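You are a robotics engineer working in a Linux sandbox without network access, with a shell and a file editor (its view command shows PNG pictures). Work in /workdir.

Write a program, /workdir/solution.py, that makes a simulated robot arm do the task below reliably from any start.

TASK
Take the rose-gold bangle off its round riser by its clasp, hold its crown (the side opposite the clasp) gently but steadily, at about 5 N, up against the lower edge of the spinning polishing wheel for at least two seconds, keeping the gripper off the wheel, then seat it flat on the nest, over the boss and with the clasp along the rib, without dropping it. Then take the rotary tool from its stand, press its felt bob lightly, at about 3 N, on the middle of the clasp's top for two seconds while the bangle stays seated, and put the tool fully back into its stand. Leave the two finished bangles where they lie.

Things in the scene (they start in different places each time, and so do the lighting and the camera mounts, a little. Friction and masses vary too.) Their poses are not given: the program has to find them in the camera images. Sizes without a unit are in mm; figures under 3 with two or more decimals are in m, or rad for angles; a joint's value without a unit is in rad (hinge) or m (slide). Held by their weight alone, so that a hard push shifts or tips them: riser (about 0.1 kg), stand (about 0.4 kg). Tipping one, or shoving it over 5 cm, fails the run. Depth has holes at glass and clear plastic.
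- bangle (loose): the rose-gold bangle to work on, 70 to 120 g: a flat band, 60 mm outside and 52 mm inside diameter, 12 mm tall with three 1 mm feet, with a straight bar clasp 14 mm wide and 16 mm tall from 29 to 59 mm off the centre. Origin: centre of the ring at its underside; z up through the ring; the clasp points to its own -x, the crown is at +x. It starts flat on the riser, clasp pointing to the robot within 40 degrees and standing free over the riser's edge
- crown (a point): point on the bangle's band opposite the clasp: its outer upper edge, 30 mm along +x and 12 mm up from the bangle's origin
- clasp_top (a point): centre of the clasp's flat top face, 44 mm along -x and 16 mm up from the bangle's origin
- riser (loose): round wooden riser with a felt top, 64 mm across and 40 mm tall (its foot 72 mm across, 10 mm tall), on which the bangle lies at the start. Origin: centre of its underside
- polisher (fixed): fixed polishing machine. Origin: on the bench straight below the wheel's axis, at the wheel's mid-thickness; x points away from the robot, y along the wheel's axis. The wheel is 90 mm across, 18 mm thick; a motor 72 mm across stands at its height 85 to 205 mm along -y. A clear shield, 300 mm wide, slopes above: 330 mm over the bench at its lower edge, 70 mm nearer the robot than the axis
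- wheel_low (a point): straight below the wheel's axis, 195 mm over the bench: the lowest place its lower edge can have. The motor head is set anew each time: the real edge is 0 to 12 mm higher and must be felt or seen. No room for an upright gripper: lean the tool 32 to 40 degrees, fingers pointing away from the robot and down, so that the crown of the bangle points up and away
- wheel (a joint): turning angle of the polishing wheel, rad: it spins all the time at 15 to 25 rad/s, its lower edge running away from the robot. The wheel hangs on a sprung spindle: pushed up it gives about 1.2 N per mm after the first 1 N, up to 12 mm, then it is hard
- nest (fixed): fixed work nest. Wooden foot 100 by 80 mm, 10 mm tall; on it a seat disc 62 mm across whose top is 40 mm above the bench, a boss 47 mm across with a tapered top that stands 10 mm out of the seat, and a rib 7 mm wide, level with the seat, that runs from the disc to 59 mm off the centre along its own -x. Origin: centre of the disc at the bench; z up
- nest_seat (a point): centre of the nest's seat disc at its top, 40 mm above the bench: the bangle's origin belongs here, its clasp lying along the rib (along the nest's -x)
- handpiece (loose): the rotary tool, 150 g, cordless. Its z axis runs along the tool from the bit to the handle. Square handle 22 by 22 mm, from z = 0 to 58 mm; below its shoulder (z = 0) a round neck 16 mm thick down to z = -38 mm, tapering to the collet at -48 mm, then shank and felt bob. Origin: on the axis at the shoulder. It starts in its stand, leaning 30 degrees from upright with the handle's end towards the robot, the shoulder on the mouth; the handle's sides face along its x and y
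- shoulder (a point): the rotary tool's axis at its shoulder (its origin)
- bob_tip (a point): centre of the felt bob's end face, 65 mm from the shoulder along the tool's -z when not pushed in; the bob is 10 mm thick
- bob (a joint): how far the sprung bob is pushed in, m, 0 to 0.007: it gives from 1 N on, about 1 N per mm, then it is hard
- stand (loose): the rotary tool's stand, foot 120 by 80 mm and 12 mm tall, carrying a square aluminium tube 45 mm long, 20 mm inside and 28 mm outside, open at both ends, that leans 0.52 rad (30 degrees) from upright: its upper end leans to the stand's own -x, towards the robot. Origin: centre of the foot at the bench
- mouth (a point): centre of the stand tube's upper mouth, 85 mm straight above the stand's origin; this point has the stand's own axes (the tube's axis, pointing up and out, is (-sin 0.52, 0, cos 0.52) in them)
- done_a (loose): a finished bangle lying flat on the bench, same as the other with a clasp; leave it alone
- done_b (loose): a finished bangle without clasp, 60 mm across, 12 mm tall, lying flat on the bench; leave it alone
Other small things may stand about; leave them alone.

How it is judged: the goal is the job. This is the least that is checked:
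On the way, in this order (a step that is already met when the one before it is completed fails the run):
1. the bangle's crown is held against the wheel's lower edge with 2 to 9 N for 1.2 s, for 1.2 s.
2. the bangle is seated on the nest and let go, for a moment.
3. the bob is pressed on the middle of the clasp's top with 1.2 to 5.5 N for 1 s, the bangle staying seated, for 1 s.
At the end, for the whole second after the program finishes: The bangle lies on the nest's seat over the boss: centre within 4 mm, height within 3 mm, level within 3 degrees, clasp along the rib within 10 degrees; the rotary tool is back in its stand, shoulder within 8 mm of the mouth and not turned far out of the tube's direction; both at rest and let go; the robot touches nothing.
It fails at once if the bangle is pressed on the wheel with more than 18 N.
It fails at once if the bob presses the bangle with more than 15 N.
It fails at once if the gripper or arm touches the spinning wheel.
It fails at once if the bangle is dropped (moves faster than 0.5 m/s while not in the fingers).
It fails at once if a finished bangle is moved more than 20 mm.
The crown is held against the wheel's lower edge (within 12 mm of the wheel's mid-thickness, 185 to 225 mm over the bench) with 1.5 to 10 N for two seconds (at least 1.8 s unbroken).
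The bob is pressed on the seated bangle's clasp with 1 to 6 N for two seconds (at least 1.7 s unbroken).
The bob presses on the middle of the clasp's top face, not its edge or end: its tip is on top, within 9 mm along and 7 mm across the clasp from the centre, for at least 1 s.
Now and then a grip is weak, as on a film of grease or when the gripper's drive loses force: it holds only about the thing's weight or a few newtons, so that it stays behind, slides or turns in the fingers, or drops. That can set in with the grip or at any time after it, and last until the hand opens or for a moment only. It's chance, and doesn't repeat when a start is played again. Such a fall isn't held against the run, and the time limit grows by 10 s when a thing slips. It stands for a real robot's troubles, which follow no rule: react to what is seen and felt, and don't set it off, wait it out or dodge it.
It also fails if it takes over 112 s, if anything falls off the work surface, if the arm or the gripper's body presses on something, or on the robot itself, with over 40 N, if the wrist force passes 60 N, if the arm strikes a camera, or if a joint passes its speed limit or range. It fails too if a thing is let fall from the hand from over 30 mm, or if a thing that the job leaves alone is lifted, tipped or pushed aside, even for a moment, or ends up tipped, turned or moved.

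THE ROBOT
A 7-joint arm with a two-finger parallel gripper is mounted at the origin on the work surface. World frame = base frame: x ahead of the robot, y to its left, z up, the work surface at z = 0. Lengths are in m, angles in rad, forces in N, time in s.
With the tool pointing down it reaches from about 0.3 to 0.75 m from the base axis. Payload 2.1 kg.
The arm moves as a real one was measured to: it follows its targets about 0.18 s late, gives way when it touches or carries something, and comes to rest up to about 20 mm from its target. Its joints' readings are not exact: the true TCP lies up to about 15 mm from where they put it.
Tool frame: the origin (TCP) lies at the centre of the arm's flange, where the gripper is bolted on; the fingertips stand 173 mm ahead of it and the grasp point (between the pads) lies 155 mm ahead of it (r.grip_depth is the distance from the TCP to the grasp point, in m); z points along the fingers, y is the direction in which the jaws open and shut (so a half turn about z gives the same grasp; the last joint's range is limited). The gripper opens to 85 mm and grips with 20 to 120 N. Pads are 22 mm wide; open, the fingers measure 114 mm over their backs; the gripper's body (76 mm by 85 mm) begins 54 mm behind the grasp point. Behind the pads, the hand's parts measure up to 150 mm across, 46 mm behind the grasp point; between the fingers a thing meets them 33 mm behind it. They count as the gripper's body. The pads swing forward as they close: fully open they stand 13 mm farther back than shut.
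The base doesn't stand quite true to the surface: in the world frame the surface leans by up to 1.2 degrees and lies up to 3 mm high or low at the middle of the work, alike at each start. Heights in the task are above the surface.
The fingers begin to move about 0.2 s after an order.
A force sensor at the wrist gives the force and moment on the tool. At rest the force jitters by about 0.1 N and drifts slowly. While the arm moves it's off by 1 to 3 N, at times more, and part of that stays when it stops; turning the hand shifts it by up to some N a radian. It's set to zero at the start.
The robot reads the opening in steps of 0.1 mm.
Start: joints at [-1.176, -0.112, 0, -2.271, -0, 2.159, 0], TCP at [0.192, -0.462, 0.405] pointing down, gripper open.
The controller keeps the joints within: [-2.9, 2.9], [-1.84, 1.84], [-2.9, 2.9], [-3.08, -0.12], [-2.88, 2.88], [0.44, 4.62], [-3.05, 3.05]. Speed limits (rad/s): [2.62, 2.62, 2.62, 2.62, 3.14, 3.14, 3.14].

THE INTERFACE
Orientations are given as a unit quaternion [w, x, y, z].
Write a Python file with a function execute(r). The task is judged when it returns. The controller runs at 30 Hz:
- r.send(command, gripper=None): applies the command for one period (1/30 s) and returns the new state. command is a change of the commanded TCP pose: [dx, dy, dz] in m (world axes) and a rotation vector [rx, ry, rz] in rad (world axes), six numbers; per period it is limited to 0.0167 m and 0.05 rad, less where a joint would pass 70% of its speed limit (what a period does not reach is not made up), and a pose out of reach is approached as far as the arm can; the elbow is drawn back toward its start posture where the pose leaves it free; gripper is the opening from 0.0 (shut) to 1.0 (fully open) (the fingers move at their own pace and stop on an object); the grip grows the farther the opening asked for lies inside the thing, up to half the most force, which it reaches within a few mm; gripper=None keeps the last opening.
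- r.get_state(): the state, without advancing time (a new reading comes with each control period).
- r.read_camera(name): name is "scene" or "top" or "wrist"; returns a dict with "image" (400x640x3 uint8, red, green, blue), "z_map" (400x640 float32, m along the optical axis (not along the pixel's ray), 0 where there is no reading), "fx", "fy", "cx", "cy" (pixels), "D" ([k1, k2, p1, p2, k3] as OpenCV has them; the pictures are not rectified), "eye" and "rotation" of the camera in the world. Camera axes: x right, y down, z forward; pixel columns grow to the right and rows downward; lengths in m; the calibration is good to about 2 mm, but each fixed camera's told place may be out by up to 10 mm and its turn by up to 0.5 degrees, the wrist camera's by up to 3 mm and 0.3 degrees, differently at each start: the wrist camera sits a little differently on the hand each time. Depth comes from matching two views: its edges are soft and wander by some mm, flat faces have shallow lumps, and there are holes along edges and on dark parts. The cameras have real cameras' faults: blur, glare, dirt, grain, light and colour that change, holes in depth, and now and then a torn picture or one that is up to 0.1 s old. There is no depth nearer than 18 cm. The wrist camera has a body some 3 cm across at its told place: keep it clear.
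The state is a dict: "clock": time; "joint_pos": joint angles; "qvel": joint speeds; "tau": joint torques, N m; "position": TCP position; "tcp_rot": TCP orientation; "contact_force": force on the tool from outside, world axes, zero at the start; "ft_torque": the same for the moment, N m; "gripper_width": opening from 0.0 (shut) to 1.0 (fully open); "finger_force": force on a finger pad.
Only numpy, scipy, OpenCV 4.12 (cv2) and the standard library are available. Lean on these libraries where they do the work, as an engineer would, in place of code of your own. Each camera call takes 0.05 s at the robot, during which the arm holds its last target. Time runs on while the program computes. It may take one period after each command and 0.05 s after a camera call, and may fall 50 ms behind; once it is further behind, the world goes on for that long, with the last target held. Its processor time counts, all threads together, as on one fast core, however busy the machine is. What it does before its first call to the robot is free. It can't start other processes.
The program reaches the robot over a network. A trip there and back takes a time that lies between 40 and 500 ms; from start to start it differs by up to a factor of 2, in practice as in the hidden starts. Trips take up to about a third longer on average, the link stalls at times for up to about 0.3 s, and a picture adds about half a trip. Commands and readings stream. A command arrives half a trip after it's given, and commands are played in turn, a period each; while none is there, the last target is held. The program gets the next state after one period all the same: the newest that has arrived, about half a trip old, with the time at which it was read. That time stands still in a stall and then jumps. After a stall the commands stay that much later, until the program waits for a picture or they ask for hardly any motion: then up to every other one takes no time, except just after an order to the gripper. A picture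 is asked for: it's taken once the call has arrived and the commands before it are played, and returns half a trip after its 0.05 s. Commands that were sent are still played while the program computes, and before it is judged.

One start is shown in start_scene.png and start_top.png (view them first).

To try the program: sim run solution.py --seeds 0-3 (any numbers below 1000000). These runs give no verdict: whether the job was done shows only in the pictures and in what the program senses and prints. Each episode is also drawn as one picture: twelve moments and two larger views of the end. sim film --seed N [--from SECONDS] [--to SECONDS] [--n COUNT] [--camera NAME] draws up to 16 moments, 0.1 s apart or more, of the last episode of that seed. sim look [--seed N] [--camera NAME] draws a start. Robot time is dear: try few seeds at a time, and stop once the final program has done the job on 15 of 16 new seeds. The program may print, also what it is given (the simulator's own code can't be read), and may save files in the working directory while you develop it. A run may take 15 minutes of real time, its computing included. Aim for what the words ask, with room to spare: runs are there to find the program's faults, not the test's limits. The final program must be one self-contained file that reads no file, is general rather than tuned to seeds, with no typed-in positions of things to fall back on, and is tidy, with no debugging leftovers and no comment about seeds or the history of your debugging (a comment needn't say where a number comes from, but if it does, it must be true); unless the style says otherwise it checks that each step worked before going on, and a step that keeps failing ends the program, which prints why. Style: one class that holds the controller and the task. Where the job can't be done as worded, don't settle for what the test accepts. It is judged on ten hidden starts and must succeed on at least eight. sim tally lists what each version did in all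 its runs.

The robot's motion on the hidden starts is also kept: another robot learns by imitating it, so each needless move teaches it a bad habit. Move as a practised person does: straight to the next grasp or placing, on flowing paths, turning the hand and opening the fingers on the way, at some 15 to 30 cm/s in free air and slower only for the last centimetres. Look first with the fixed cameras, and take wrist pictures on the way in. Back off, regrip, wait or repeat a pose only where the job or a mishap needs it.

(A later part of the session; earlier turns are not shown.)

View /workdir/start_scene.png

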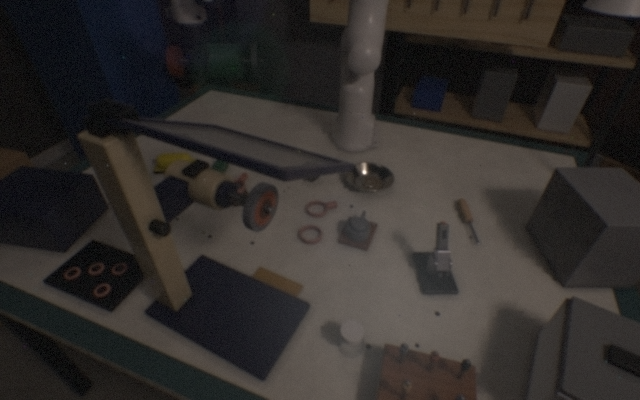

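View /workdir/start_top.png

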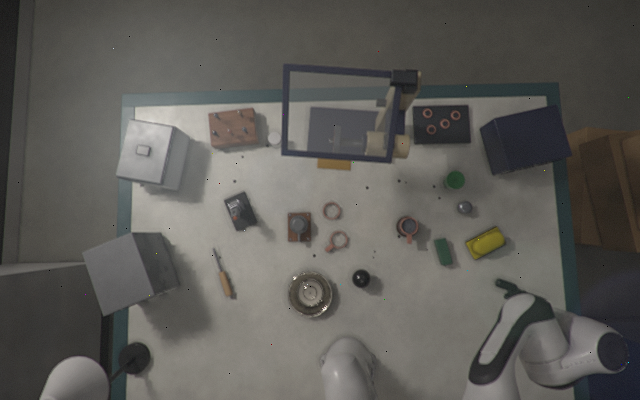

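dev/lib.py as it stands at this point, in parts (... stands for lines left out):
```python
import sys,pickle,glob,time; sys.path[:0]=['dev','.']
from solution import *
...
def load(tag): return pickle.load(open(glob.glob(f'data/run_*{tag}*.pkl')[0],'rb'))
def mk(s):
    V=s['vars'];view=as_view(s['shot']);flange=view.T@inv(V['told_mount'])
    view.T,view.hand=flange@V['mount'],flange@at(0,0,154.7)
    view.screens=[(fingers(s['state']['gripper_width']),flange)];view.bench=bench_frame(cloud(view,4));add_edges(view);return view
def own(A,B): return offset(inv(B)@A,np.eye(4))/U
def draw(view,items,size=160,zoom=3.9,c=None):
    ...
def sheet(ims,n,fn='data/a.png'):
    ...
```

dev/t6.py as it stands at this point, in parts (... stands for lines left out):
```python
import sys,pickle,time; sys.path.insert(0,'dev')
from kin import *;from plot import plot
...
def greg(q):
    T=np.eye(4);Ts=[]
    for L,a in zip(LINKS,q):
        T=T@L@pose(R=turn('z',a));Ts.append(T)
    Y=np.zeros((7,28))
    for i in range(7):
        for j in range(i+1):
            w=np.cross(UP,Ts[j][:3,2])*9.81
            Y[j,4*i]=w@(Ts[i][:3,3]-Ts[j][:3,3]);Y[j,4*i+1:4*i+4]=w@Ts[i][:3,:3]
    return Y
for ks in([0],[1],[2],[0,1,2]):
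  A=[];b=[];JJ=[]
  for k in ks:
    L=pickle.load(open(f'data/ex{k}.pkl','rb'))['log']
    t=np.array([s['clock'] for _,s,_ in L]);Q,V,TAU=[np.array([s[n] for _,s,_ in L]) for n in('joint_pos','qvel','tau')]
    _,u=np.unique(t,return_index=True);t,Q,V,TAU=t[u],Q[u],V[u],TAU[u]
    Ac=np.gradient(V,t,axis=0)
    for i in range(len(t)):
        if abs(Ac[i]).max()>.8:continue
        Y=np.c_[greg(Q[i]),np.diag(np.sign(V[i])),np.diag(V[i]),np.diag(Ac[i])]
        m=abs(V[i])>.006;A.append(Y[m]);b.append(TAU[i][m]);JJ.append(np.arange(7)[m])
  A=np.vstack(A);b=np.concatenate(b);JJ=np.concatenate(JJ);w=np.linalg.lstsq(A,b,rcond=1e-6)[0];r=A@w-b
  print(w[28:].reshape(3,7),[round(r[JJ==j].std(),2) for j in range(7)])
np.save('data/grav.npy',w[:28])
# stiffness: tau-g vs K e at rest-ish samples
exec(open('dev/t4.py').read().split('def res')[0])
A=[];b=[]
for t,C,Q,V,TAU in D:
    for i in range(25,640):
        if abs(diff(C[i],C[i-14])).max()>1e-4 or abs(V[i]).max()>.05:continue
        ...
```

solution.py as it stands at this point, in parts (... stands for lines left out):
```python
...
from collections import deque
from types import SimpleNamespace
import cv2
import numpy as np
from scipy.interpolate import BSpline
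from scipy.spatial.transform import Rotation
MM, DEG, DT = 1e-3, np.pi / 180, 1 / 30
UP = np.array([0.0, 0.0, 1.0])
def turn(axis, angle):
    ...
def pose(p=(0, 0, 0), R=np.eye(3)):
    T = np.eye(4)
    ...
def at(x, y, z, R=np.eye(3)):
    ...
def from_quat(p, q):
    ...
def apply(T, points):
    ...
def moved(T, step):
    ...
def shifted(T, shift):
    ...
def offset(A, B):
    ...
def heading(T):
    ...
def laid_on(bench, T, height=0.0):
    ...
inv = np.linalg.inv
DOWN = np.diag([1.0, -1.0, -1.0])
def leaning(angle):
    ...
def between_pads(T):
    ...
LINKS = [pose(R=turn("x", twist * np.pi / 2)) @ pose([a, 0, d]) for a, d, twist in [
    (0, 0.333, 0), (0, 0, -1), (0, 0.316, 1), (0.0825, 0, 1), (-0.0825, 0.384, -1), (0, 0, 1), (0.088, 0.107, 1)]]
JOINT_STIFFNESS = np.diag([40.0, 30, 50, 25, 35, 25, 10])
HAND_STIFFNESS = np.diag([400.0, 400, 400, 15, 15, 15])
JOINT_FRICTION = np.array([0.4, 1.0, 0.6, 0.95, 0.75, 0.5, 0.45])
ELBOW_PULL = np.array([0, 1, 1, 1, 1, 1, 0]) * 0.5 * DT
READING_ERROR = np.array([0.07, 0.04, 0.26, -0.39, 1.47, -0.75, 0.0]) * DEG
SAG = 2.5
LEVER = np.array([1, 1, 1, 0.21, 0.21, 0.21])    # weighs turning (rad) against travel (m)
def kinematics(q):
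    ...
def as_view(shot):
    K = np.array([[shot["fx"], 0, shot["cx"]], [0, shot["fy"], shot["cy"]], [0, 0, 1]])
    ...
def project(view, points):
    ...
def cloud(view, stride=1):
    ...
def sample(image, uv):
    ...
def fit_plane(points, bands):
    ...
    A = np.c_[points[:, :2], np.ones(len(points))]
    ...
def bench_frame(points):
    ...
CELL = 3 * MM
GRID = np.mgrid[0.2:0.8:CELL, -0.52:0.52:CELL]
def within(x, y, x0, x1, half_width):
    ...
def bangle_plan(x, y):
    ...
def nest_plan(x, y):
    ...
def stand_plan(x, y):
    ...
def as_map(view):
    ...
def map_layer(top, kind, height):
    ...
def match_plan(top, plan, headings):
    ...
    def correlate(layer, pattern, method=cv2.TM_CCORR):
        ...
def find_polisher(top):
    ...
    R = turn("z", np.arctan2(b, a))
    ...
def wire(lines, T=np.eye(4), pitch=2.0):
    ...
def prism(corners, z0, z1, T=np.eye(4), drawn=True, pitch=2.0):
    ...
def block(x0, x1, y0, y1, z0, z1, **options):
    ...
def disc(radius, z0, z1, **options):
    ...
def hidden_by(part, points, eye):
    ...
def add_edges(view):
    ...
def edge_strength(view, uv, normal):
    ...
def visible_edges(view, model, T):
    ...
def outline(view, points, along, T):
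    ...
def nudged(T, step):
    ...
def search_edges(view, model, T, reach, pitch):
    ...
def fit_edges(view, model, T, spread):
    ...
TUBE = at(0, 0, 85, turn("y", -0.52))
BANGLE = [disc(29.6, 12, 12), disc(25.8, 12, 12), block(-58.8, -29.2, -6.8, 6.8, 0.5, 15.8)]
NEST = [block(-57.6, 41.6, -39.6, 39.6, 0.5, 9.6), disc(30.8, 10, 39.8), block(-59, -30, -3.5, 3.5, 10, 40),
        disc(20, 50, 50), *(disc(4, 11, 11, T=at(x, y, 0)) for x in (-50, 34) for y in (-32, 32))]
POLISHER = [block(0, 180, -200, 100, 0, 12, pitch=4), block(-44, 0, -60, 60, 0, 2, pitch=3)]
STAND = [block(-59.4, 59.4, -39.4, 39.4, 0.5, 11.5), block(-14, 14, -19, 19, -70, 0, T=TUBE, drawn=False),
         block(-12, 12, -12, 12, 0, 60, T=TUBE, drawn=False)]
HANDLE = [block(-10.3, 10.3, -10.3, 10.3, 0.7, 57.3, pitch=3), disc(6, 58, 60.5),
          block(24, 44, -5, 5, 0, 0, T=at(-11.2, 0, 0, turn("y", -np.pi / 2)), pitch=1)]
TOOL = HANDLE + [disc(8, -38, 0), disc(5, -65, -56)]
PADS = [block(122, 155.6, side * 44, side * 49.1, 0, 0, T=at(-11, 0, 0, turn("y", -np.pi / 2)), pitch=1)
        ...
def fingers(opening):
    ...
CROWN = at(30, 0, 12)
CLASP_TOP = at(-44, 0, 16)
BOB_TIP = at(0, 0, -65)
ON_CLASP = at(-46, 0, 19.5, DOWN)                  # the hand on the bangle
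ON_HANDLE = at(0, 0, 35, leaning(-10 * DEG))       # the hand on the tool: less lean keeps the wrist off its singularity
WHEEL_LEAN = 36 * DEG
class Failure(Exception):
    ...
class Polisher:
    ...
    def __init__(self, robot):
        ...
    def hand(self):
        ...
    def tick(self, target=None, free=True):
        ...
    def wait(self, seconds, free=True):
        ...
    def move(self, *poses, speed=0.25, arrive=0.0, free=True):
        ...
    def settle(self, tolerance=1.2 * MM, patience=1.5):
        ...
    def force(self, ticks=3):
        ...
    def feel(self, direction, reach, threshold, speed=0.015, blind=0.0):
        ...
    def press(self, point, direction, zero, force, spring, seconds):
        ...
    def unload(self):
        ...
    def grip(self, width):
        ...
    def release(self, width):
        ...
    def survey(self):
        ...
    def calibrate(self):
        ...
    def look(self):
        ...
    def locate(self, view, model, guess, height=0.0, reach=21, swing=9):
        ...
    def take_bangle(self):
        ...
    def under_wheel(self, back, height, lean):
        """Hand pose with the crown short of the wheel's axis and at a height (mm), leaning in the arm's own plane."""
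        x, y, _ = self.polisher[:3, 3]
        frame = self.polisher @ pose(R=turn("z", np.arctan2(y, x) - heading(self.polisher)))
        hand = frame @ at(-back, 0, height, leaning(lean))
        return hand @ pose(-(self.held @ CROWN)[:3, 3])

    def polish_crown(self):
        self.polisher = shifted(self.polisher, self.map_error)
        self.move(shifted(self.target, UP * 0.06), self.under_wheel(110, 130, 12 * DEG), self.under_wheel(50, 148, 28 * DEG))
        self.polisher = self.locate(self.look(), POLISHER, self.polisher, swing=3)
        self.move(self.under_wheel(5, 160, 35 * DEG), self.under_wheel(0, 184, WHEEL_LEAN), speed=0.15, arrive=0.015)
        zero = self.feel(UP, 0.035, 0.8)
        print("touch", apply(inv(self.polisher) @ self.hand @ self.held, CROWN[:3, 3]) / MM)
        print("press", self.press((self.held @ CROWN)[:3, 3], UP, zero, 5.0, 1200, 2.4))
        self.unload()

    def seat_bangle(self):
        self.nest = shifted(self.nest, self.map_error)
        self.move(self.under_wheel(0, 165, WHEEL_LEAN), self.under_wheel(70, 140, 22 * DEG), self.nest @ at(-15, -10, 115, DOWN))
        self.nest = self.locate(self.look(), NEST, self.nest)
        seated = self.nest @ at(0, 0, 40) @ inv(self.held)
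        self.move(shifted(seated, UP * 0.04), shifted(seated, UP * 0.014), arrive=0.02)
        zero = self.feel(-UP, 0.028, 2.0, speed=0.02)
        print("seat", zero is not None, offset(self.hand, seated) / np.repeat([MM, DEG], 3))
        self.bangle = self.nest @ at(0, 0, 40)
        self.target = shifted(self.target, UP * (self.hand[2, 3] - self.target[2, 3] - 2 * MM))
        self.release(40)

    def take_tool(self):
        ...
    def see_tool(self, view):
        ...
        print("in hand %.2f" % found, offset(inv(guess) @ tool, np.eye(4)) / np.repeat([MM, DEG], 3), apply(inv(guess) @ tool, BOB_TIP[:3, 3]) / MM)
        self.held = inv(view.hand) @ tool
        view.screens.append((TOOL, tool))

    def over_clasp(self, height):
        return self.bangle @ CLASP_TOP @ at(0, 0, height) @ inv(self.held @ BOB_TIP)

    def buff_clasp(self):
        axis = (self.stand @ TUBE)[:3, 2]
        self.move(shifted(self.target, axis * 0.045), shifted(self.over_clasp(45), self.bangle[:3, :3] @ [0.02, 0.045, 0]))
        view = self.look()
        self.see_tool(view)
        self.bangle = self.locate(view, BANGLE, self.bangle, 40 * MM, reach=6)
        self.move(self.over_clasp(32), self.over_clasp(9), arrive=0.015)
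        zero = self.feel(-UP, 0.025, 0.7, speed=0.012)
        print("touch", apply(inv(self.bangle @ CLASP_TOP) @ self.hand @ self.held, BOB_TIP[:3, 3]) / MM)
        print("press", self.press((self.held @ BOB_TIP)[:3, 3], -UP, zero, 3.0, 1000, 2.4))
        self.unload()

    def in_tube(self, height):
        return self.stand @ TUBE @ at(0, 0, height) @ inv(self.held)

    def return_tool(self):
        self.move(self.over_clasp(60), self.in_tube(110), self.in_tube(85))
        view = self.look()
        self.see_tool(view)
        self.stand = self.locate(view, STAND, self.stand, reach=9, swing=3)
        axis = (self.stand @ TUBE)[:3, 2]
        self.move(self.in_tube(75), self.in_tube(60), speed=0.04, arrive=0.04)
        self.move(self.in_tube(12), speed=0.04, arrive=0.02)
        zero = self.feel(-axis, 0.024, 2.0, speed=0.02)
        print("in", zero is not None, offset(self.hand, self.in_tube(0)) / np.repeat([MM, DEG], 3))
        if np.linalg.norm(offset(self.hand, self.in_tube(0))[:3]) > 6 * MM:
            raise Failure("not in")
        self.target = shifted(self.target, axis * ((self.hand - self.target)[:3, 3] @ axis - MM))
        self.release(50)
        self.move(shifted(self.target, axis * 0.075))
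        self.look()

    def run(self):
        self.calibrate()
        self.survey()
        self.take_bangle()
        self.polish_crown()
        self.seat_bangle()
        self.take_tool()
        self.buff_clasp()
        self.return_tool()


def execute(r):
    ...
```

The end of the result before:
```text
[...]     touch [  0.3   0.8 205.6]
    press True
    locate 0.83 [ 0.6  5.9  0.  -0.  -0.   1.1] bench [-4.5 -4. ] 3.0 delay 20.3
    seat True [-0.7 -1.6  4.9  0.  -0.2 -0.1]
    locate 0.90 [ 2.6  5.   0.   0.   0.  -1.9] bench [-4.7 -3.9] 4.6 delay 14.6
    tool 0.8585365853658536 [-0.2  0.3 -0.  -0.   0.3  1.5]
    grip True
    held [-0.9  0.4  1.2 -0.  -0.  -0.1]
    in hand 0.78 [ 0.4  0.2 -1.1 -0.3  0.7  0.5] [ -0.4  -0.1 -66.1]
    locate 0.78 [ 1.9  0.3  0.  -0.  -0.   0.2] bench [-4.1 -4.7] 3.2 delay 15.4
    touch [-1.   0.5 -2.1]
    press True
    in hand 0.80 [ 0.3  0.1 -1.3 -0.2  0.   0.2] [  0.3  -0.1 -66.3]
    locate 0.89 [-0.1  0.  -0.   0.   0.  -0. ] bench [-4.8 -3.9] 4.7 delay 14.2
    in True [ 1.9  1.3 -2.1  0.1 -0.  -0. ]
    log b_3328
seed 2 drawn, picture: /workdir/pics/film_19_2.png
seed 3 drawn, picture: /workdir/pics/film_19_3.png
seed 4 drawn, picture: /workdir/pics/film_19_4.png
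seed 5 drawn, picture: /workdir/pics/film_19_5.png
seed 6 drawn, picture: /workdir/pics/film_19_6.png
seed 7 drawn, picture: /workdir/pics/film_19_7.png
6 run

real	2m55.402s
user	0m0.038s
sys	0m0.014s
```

```bash
cd /workdir; python3 dev/show.py b_2361 20 40; cp data/a.png data/c.png; python3 dev/show.py b_3328 1 25
```

View /workdir/data/c.png

View /workdir/data/a.png

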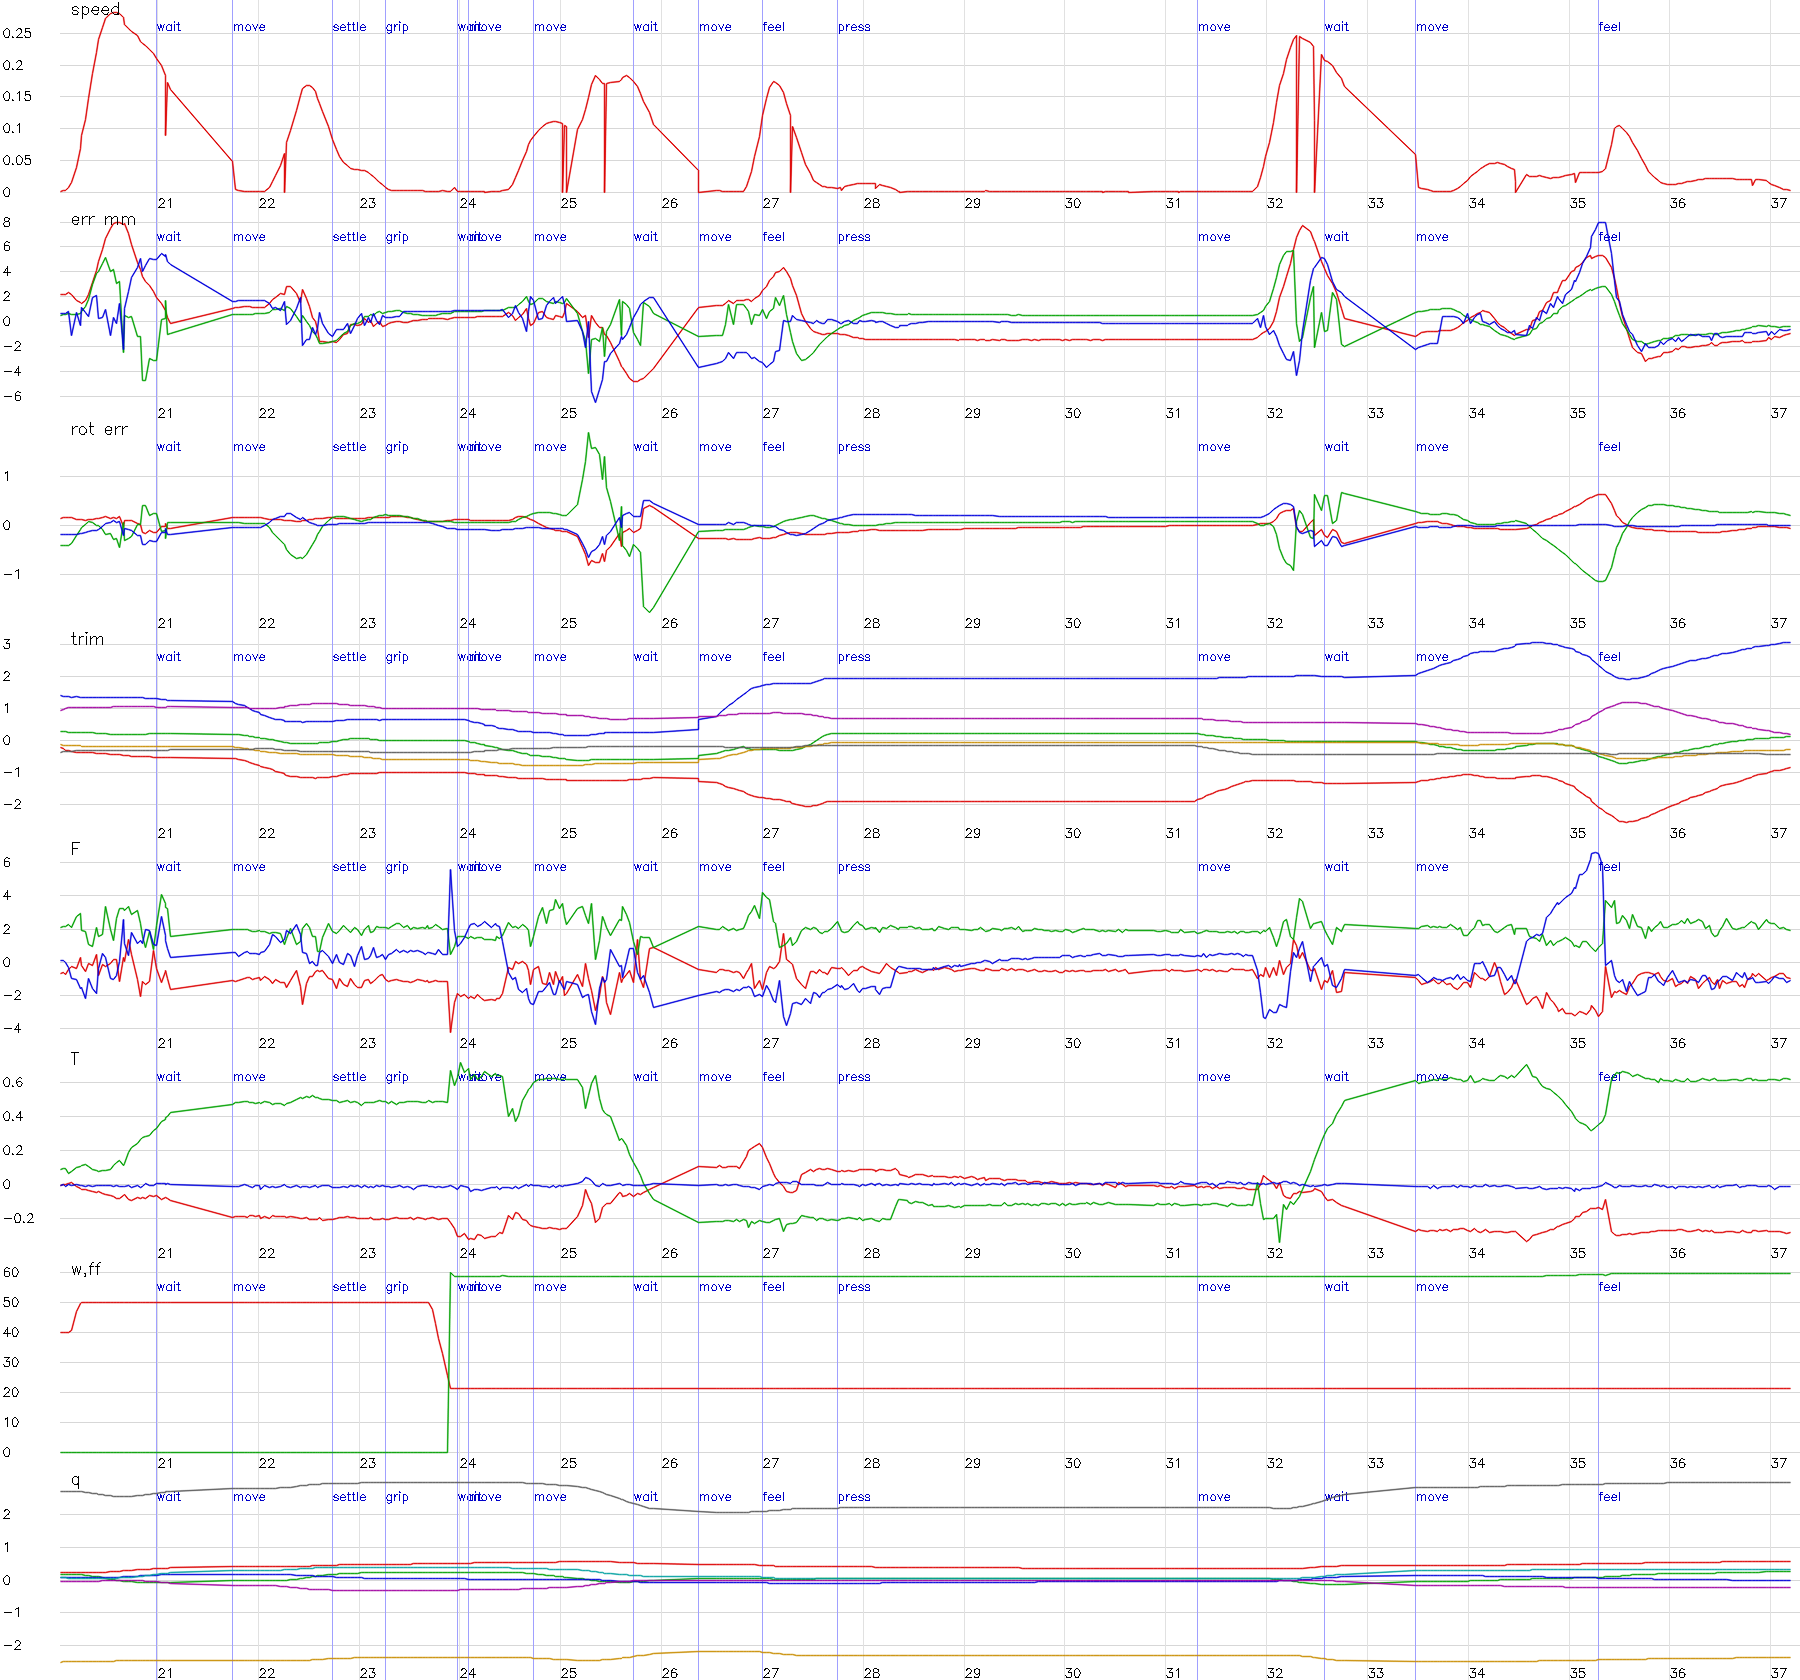

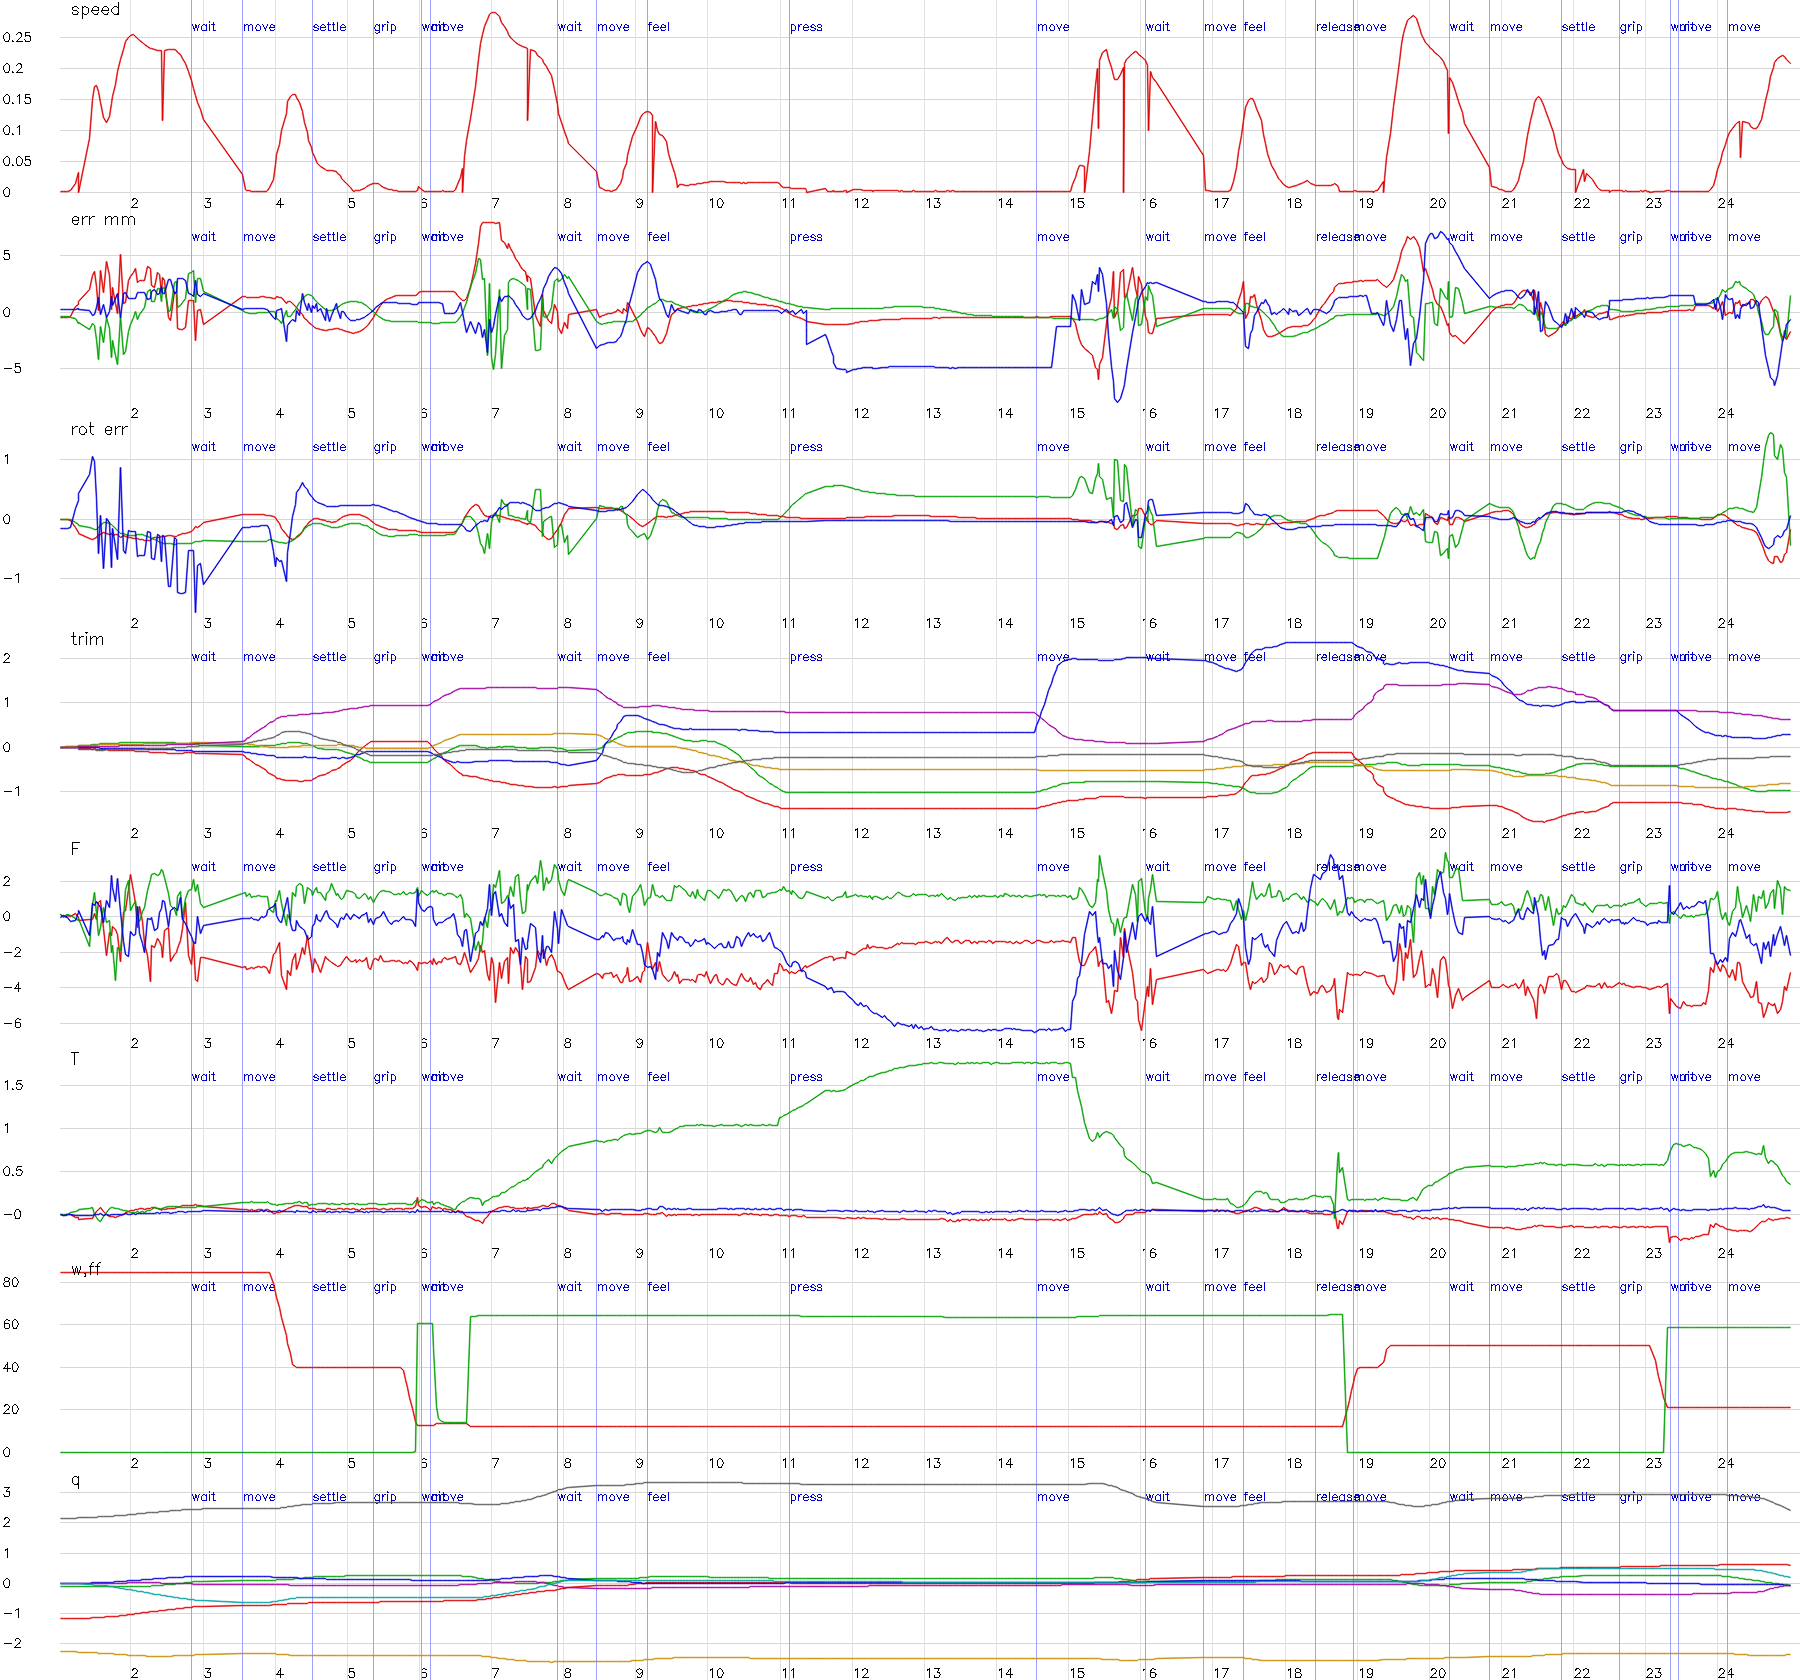

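```bash
cd /workdir; sim film --seed 2 --from 34 --to 38.7 --n 9 --camera wrist; sim film --seed 2 --from 24.6 --to 26.4 --n 12 --camera wrist
```

```text
picture: /workdir/pics/part_0_2.png
picture: /workdir/pics/part_1_2.png
```

View /workdir/pics/part_0_2.png

View /workdir/pics/part_1_2.png

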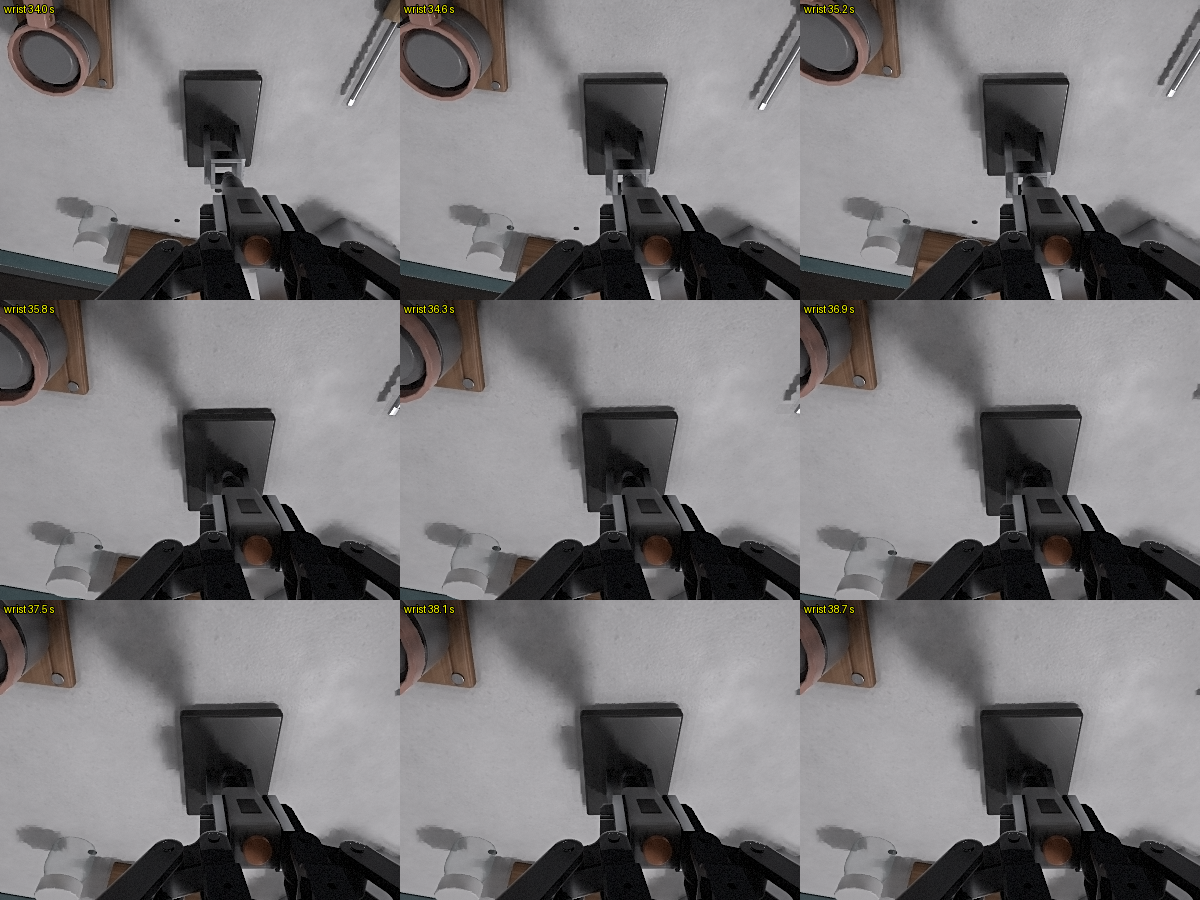

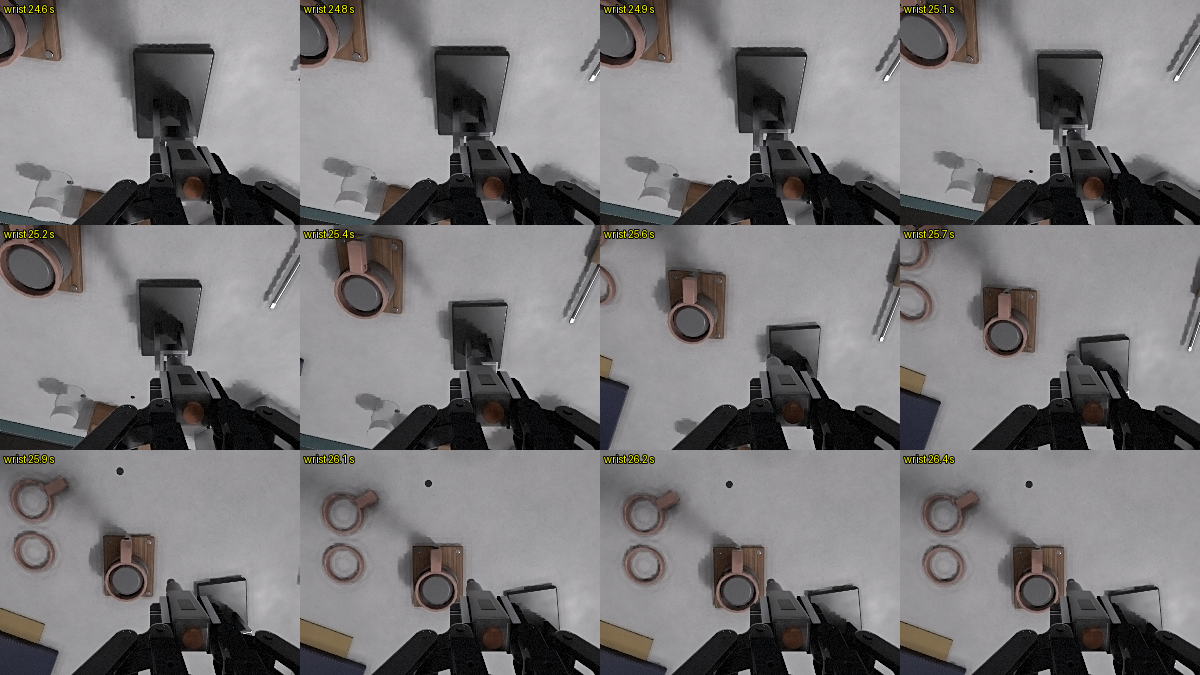

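```bash
cd /workdir; python3 - <<'E'
s=open('dev/lib.py').read()
s=s.replace("flange=view.T@inv(V['told_mount'])","st=s['state'];flange=view.T@inv(V['told_mount'])@inv(from_quat(st['position'],st['tcp_rot']))@kinematics(st['joint_pos']+READING_ERROR)[0]")
s+="\nH=lambda l:kinematics(l['joint_pos']+READING_ERROR)[0]@at(0,0,154.7)\n"
open('dev/lib.py','w').write(s)
E
cat > dev/t17.py <<'E'
from lib import *
ims=[]
MOUTH=[block(-14,14,-14,14,0,0,T=TUBE),block(-10,10,-10,10,0,0,T=TUBE)]
for tag in('b_2361','b_4925','b_9338','b_9542','b_4916','b_3328'):
    d=load(tag);S=d['shots'][2:];L=d['log'];v=mk(S[5]);g=S[5]['vars']['stand'];held=S[5]['vars']['held'];v.screens.append((TOOL,v.hand@held))
    T,q=fit_edges(v,STAND,search_edges(v,STAND,laid_on(v.bench,g),[9,9,0,0,0,3],[1.5,3]),[3,3,.1,0,0,3])
    ims.append(draw(v,[(STAND[:1]+MOUTH,T),(TOOL,v.hand@held)],200,3.1,c=(350,190)))
    print(tag,'shift',own(T,g),'eye vs state',own(v.hand,H(S[5]['state'])))
    for job,st in(('out',g),('in',T)):
        P=np.array([apply(inv(st@TUBE)@H(l)@held,BOB_TIP[:3,3])/MM for l in L if (l['where'][0]=='return_tool' if job=='in' else l['where'][0] in('take_tool','buff_clasp'))])
        if job=='out':P=P[P[:,2].argmin():];P=P[:np.argmax(P[:,2]>14)+1]
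        else:P=P[P[:,2].argmax():][::-1]
        print('  ',job,*[np.array([np.interp(z,P[:,2],P[:,k]) for k in(0,1)]) for z in(-50,-30,-20,-10,0,10)])
sheet(ims,3)
E
python3 dev/t17.py
```

View /workdir/data/a.png

```text
b_2361 shift [-5.2 -0.   0.1  0.  -0.   0. ] eye vs state [-1.5 -0.6 -1.5 -0.  -0.  -0.1]
   out [-1.8  1.4] [-1.5  1. ] [-1.3  0.8] [-2.3  0.1] [-6.5 -2.6] [-14.3  -8.4]
   in [-4.6 -0.3] [5.8 0. ] [10.6  0.4] [ 2.4 -0.4] [-1.7 -0.9] [ 1.9 -0.6]
b_4925 shift [-0.3  1.2  0.1  0.  -0.   1.2] eye vs state [-2.3 -0.8 -0.8  0.  -0.1 -0.1]
   out [-2.6  3.8] [-2.1  3.4] [-1.8  2.8] [-2.1  2. ] [-5.5 -1.6] [-11.7  -9.1]
   in [-1.   0.1] [-1.2 -0.3] [-1.3 -0.4] [-1.5 -0.5] [-1.7 -0.6] [-1.  -0.2]
b_9338 shift [-2.9 -0.2 -0.   0.  -0.  -0.1] eye vs state [-0.9 -0.   0.4  0.  -0.1  0. ]
   out [-1.9 -0.8] [-2.  -1.2] [-2.3 -1.3] [-3.1 -1.4] [-7.4 -2.2] [-15.2  -4.6]
   in [6.5 1. ] [-0.6  0.1] [-0.9  0.1] [-1.2 -0. ] [-1.4  0.3] [0.4 1.4]
b_9542 shift [-1.  -0.   0.1  0.   0.  -0. ] eye vs state [-0.2  0.1 -1.1 -0.   0.   0.1]
   out [-1.5  1.3] [-1.3  1. ] [-1.3  0.8] [-2.1  0.1] [-6.6 -3.2] [-13.6  -9.4]
   in [-0.2  0. ] [-0.8 -0.4] [-0.8 -0.6] [-1.2 -0.7] [-1.6 -0.7] [-1.4 -0.2]
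b_4916 shift [ 0.4  0.   0.1  0.  -0.  -0.1] eye vs state [ 0.1  0.1 -1.3 -0.   0.1  0.1]
   out [-1.4  1. ] [-1.1  0.7] [-1.   0.4] [-1.7 -0.3] [-5.4 -3.9] [-10.9 -10.5]
   in [6.6 1.8] [-0.5 -0.3] [-0.5 -0.5] [-0.7 -0.5] [-0.9 -0.6] [-0.6 -0. ]
b_3328 shift [-0.1  0.1  0.1  0.  -0.  -0. ] eye vs state [-1.5 -0.7 -1.3  0.  -0.  -0.1]
   out [-1.9  2.2] [-1.7  1.8] [-1.5  1.2] [-2.4 -0.1] [-7.2 -3.8] [-15.1  -9.9]
   in [8.9 2. ] [8.9 2. ] [8.9 2. ] [8.9 2. ] [-2.1 -1. ] [-1.7 -1.1]
```

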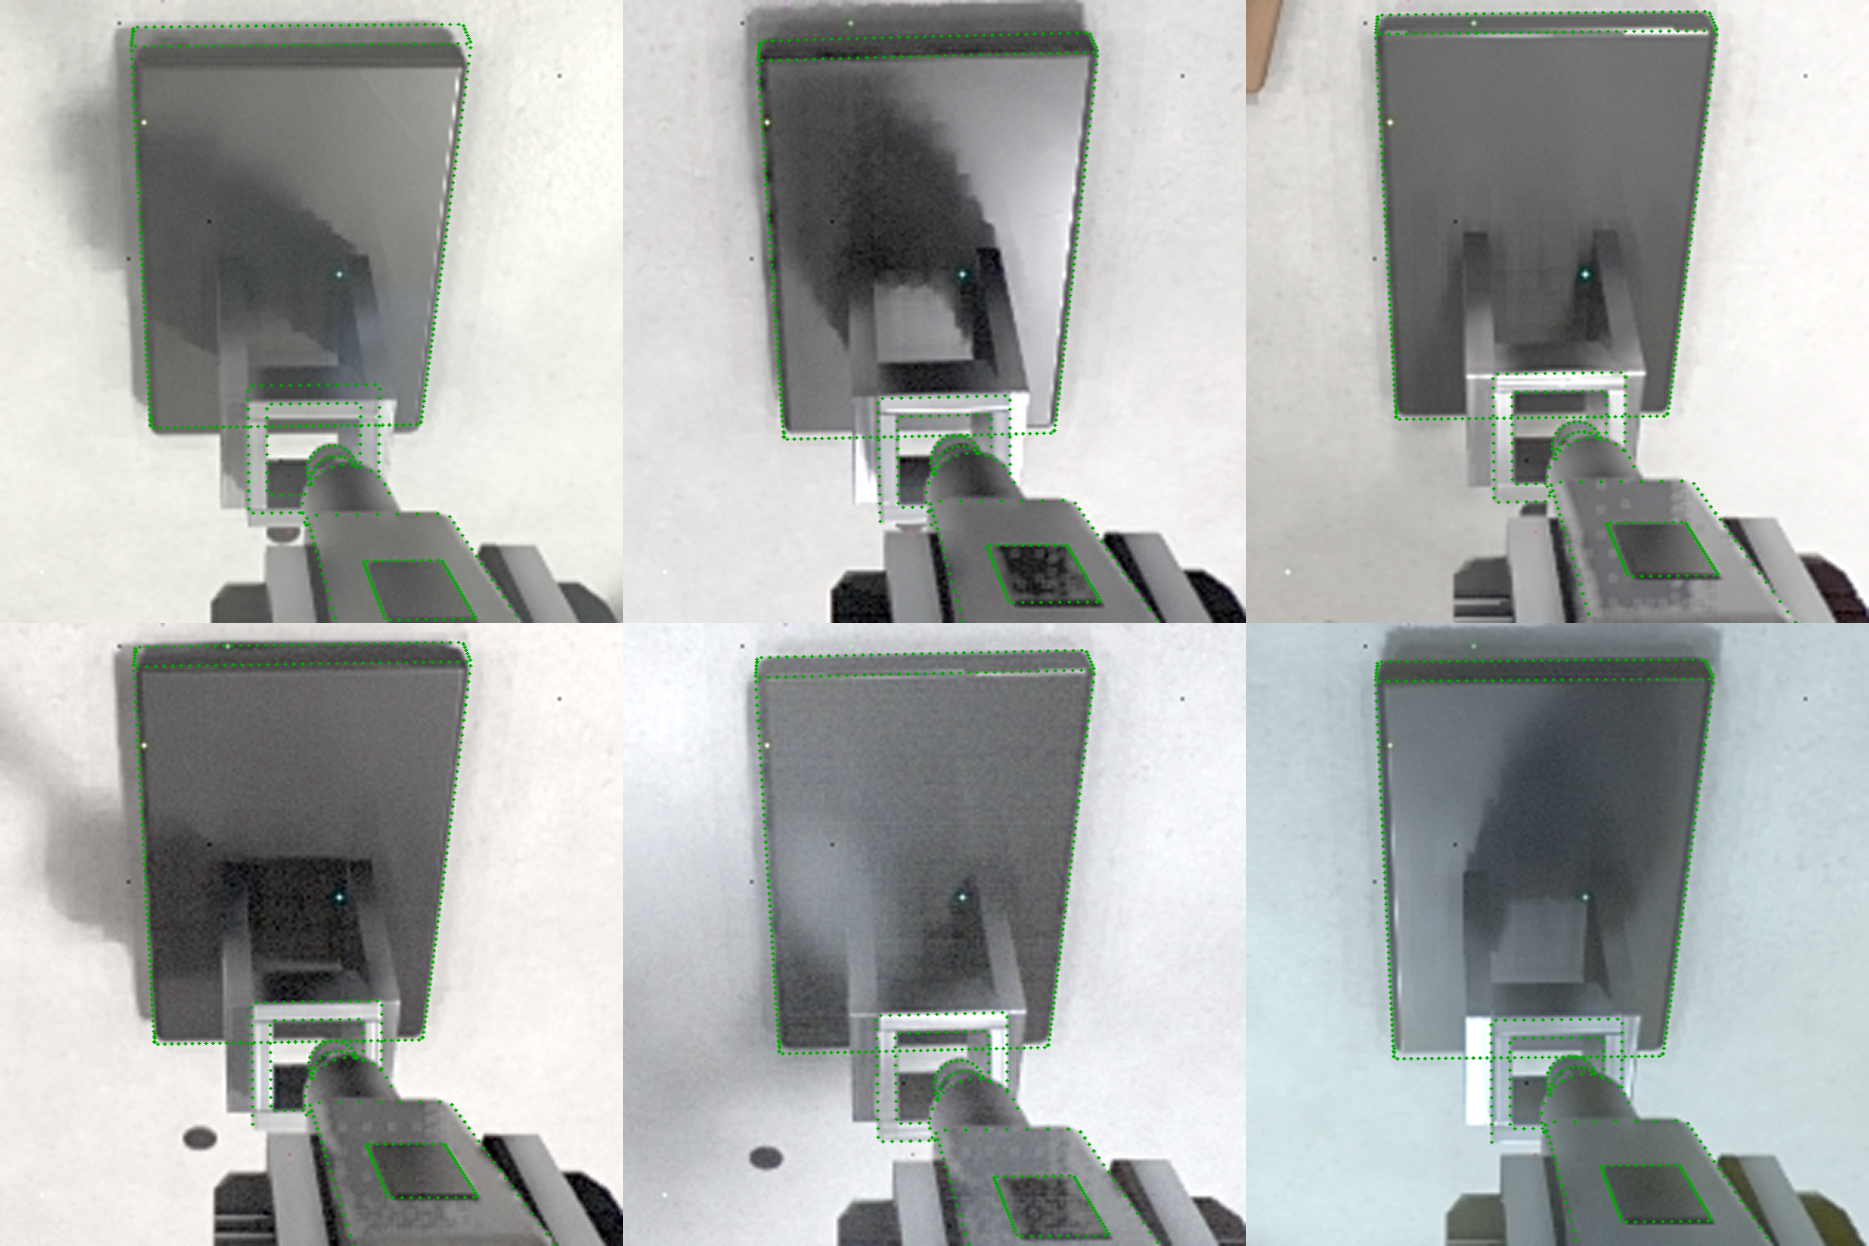

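```bash
cd /workdir; cat > dev/t18.py <<'E'
from lib import *
from scipy.optimize import least_squares
np.set_printoptions(precision=2)
def greg(q):
    T=np.eye(4);Ts=[]
    for L,a in zip(LINKS,q):
        c,s=np.cos(a),np.sin(a);T=T@L@np.array([[c,-s,0,0],[s,c,0,0],[0,0,1,0],[0,0,0,1]]);Ts.append(T)
    Y=np.zeros((7,28))
    for i in range(7):
        for j in range(i+1):
            w=np.array([-Ts[j][1,2],Ts[j][0,2],0])*9.81
            Y[j,4*i]=w@(Ts[i][:3,3]-Ts[j][:3,3]);Y[j,4*i+1:4*i+4]=w@Ts[i][:3,:3]
    return Y
segs=[];A=[];b=[]
for f in sorted(glob.glob('data/run_b*.pkl')):
    L=pickle.load(open(f,'rb'))['log'];t=np.array([l['clock'] for l in L]);V=np.array([l['qvel'] for l in L])
    u=np.unique(t,return_index=True)[1];Ac=np.zeros_like(V);Ac[u]=np.gradient(V[u],t[u],axis=0)
    cuts=[0]+[i for i in range(1,len(L)) if (L[i-1]['where'][-2:]==['look','wait'] and L[i]['where']!=L[i-1]['where']) or (L[i-1]['where'][-1] in('press','release','grip') and L[i]['where']!=L[i-1]['where'])]+[len(L)]
    for a,c in zip(cuts,cuts[1:]):
        idx=[i for i in u if a+10<=i<min(c,a+65) and L[i]['where'][-1] in('move','settle','wait','feel')]
        if len(idx)<15:continue
        o=[]
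        for i in idx:
            l=L[i];F,J=kinematics(l['joint_pos']);m={'polish_crown':.9,'seat_bangle':.9,'buff_clasp':1.5,'return_tool':1.5}.get(l['where'][0],0)
            G=greg(l['joint_pos']);o.append((t[i],J,l['tau'],V[i],G,np.array([offset(x['cmd'],F) for x in L[a:c]]),m,Ac[i]))
            Y=np.c_[G,np.diag(np.sign(V[i])),np.diag(V[i]),np.diag(Ac[i]),J[:3].T@J[:3]@Ac[i]];k=(abs(V[i])>.008)
            A.append(Y[k]);b.append((l['tau']-J[2]*m)[k])
        segs.append((t[a],o))
A=np.vstack(A);b=np.concatenate(b);g0=np.r_[np.load('data/grav.npy'),np.zeros(22)]
w=g0+least_squares(lambda x:np.r_[A@(g0+x)-b,x*.3],np.zeros(50),loss='soft_l1',f_scale=.1).x;print('fric,visc,inertia\n',w[28:49].reshape(3,7),w[49],np.std(A@w-b))
P=[]
for t0,o in segs:P.append((np.array([x[0]-t0 for x in o]),np.array([x[1] for x in o]),np.array([x[2]-x[4]@w[:28] for x in o]),np.array([x[3] for x in o]),np.array([x[5] for x in o])))
p0=np.array([400,15,40,30,50,25,35,25,10,37,2,4,6,5,5,3,2,1.])
def res1(p,ex,s,d):
    t,J,u,V,E=s;Jt=J.transpose(0,2,1)
    K=Jt*np.repeat(p[:2],3)@J+np.diag(p[2:9]);D=Jt*np.repeat(p[9:11],3)@J+np.diag(p[11:18])
    tq=u+(D@V[...,None])[...,0]+J[:,2]*ex[0]+ex[1:8]
    e=(J@np.linalg.solve(K,tq[...,None]))[...,0];k=np.clip((t-d)*30,0,E.shape[1]-1.001);i=k.astype(int);f=(k-i)[:,None];n=np.arange(len(t))
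    return ((E[n,i]*(1-f)+E[n,i+1]*f-e)*LEVER*1e3)
x=np.zeros(26);x[18]=2.5
for it in range(4):
    p=p0*np.exp(x[:18]);ds=[];ok=[]
    for s in P:
        dd=np.arange(.1,.8,.005);c=[np.mean(abs(res1(p,x[18:],s,d))) for d in dd];ds.append(dd[np.argmin(c)]);ok.append(min(c))
    keep=np.where(np.array(ok)<np.percentile(ok,60))[0];print(np.percentile(ok,[10,50,90]))
    r=least_squares(lambda y:np.r_[np.concatenate([res1(p0*np.exp(y[:18]),y[18:26],P[k],ds[k]+y[26+n]).ravel() for n,k in enumerate(keep)]),y[:18]*5,y[19:26]*3],np.r_[x,np.zeros(len(keep))],loss='soft_l1',f_scale=.4,max_nfev=6);x=r.x[:26]
print(p0*np.exp(x[:18]),x[18:],np.array(ds)[keep])
E
OMP_NUM_THREADS=1 python3 dev/t18.py
```

```text
fric,visc,inertia
 [[ 0.41  1.09  0.77  0.96  0.84  0.58  0.51]
 [ 0.31  0.72 -0.28  0.08  0.12  0.09  0.03]
 [ 0.22  0.77  0.14  0.14  0.1   0.12  0.04]] 4.749520170933 0.23773755320807946
[0.59 0.95 1.28]
[0.22 0.37 0.77]
[0.22 0.38 0.79]
[0.22 0.38 0.79]
[405.1   16.11  46.08  32.08  56.38  23.47  35.01  26.79   9.63  35.04   2.03   5.9    6.62   8.     5.18   3.8    2.49   1.08] [ 3.77  0.51  0.76 -0.04 -0.87  0.1  -0.44  0.01] [0.34 0.32 0.34 0.43 0.32 0.38 0.36 0.27 0.29 0.3  0.29 0.29 0.35 0.28 0.28 0.29 0.31 0.41 0.28 0.32 0.26 0.35 0.3  0.43 0.43 0.48 0.4  0.4  0.43 0.45 0.36 0.36 0.36
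 0.4  0.39 0.38 0.41 0.36 0.46 0.34 0.37 0.36 0.4  0.33 0.42]
```

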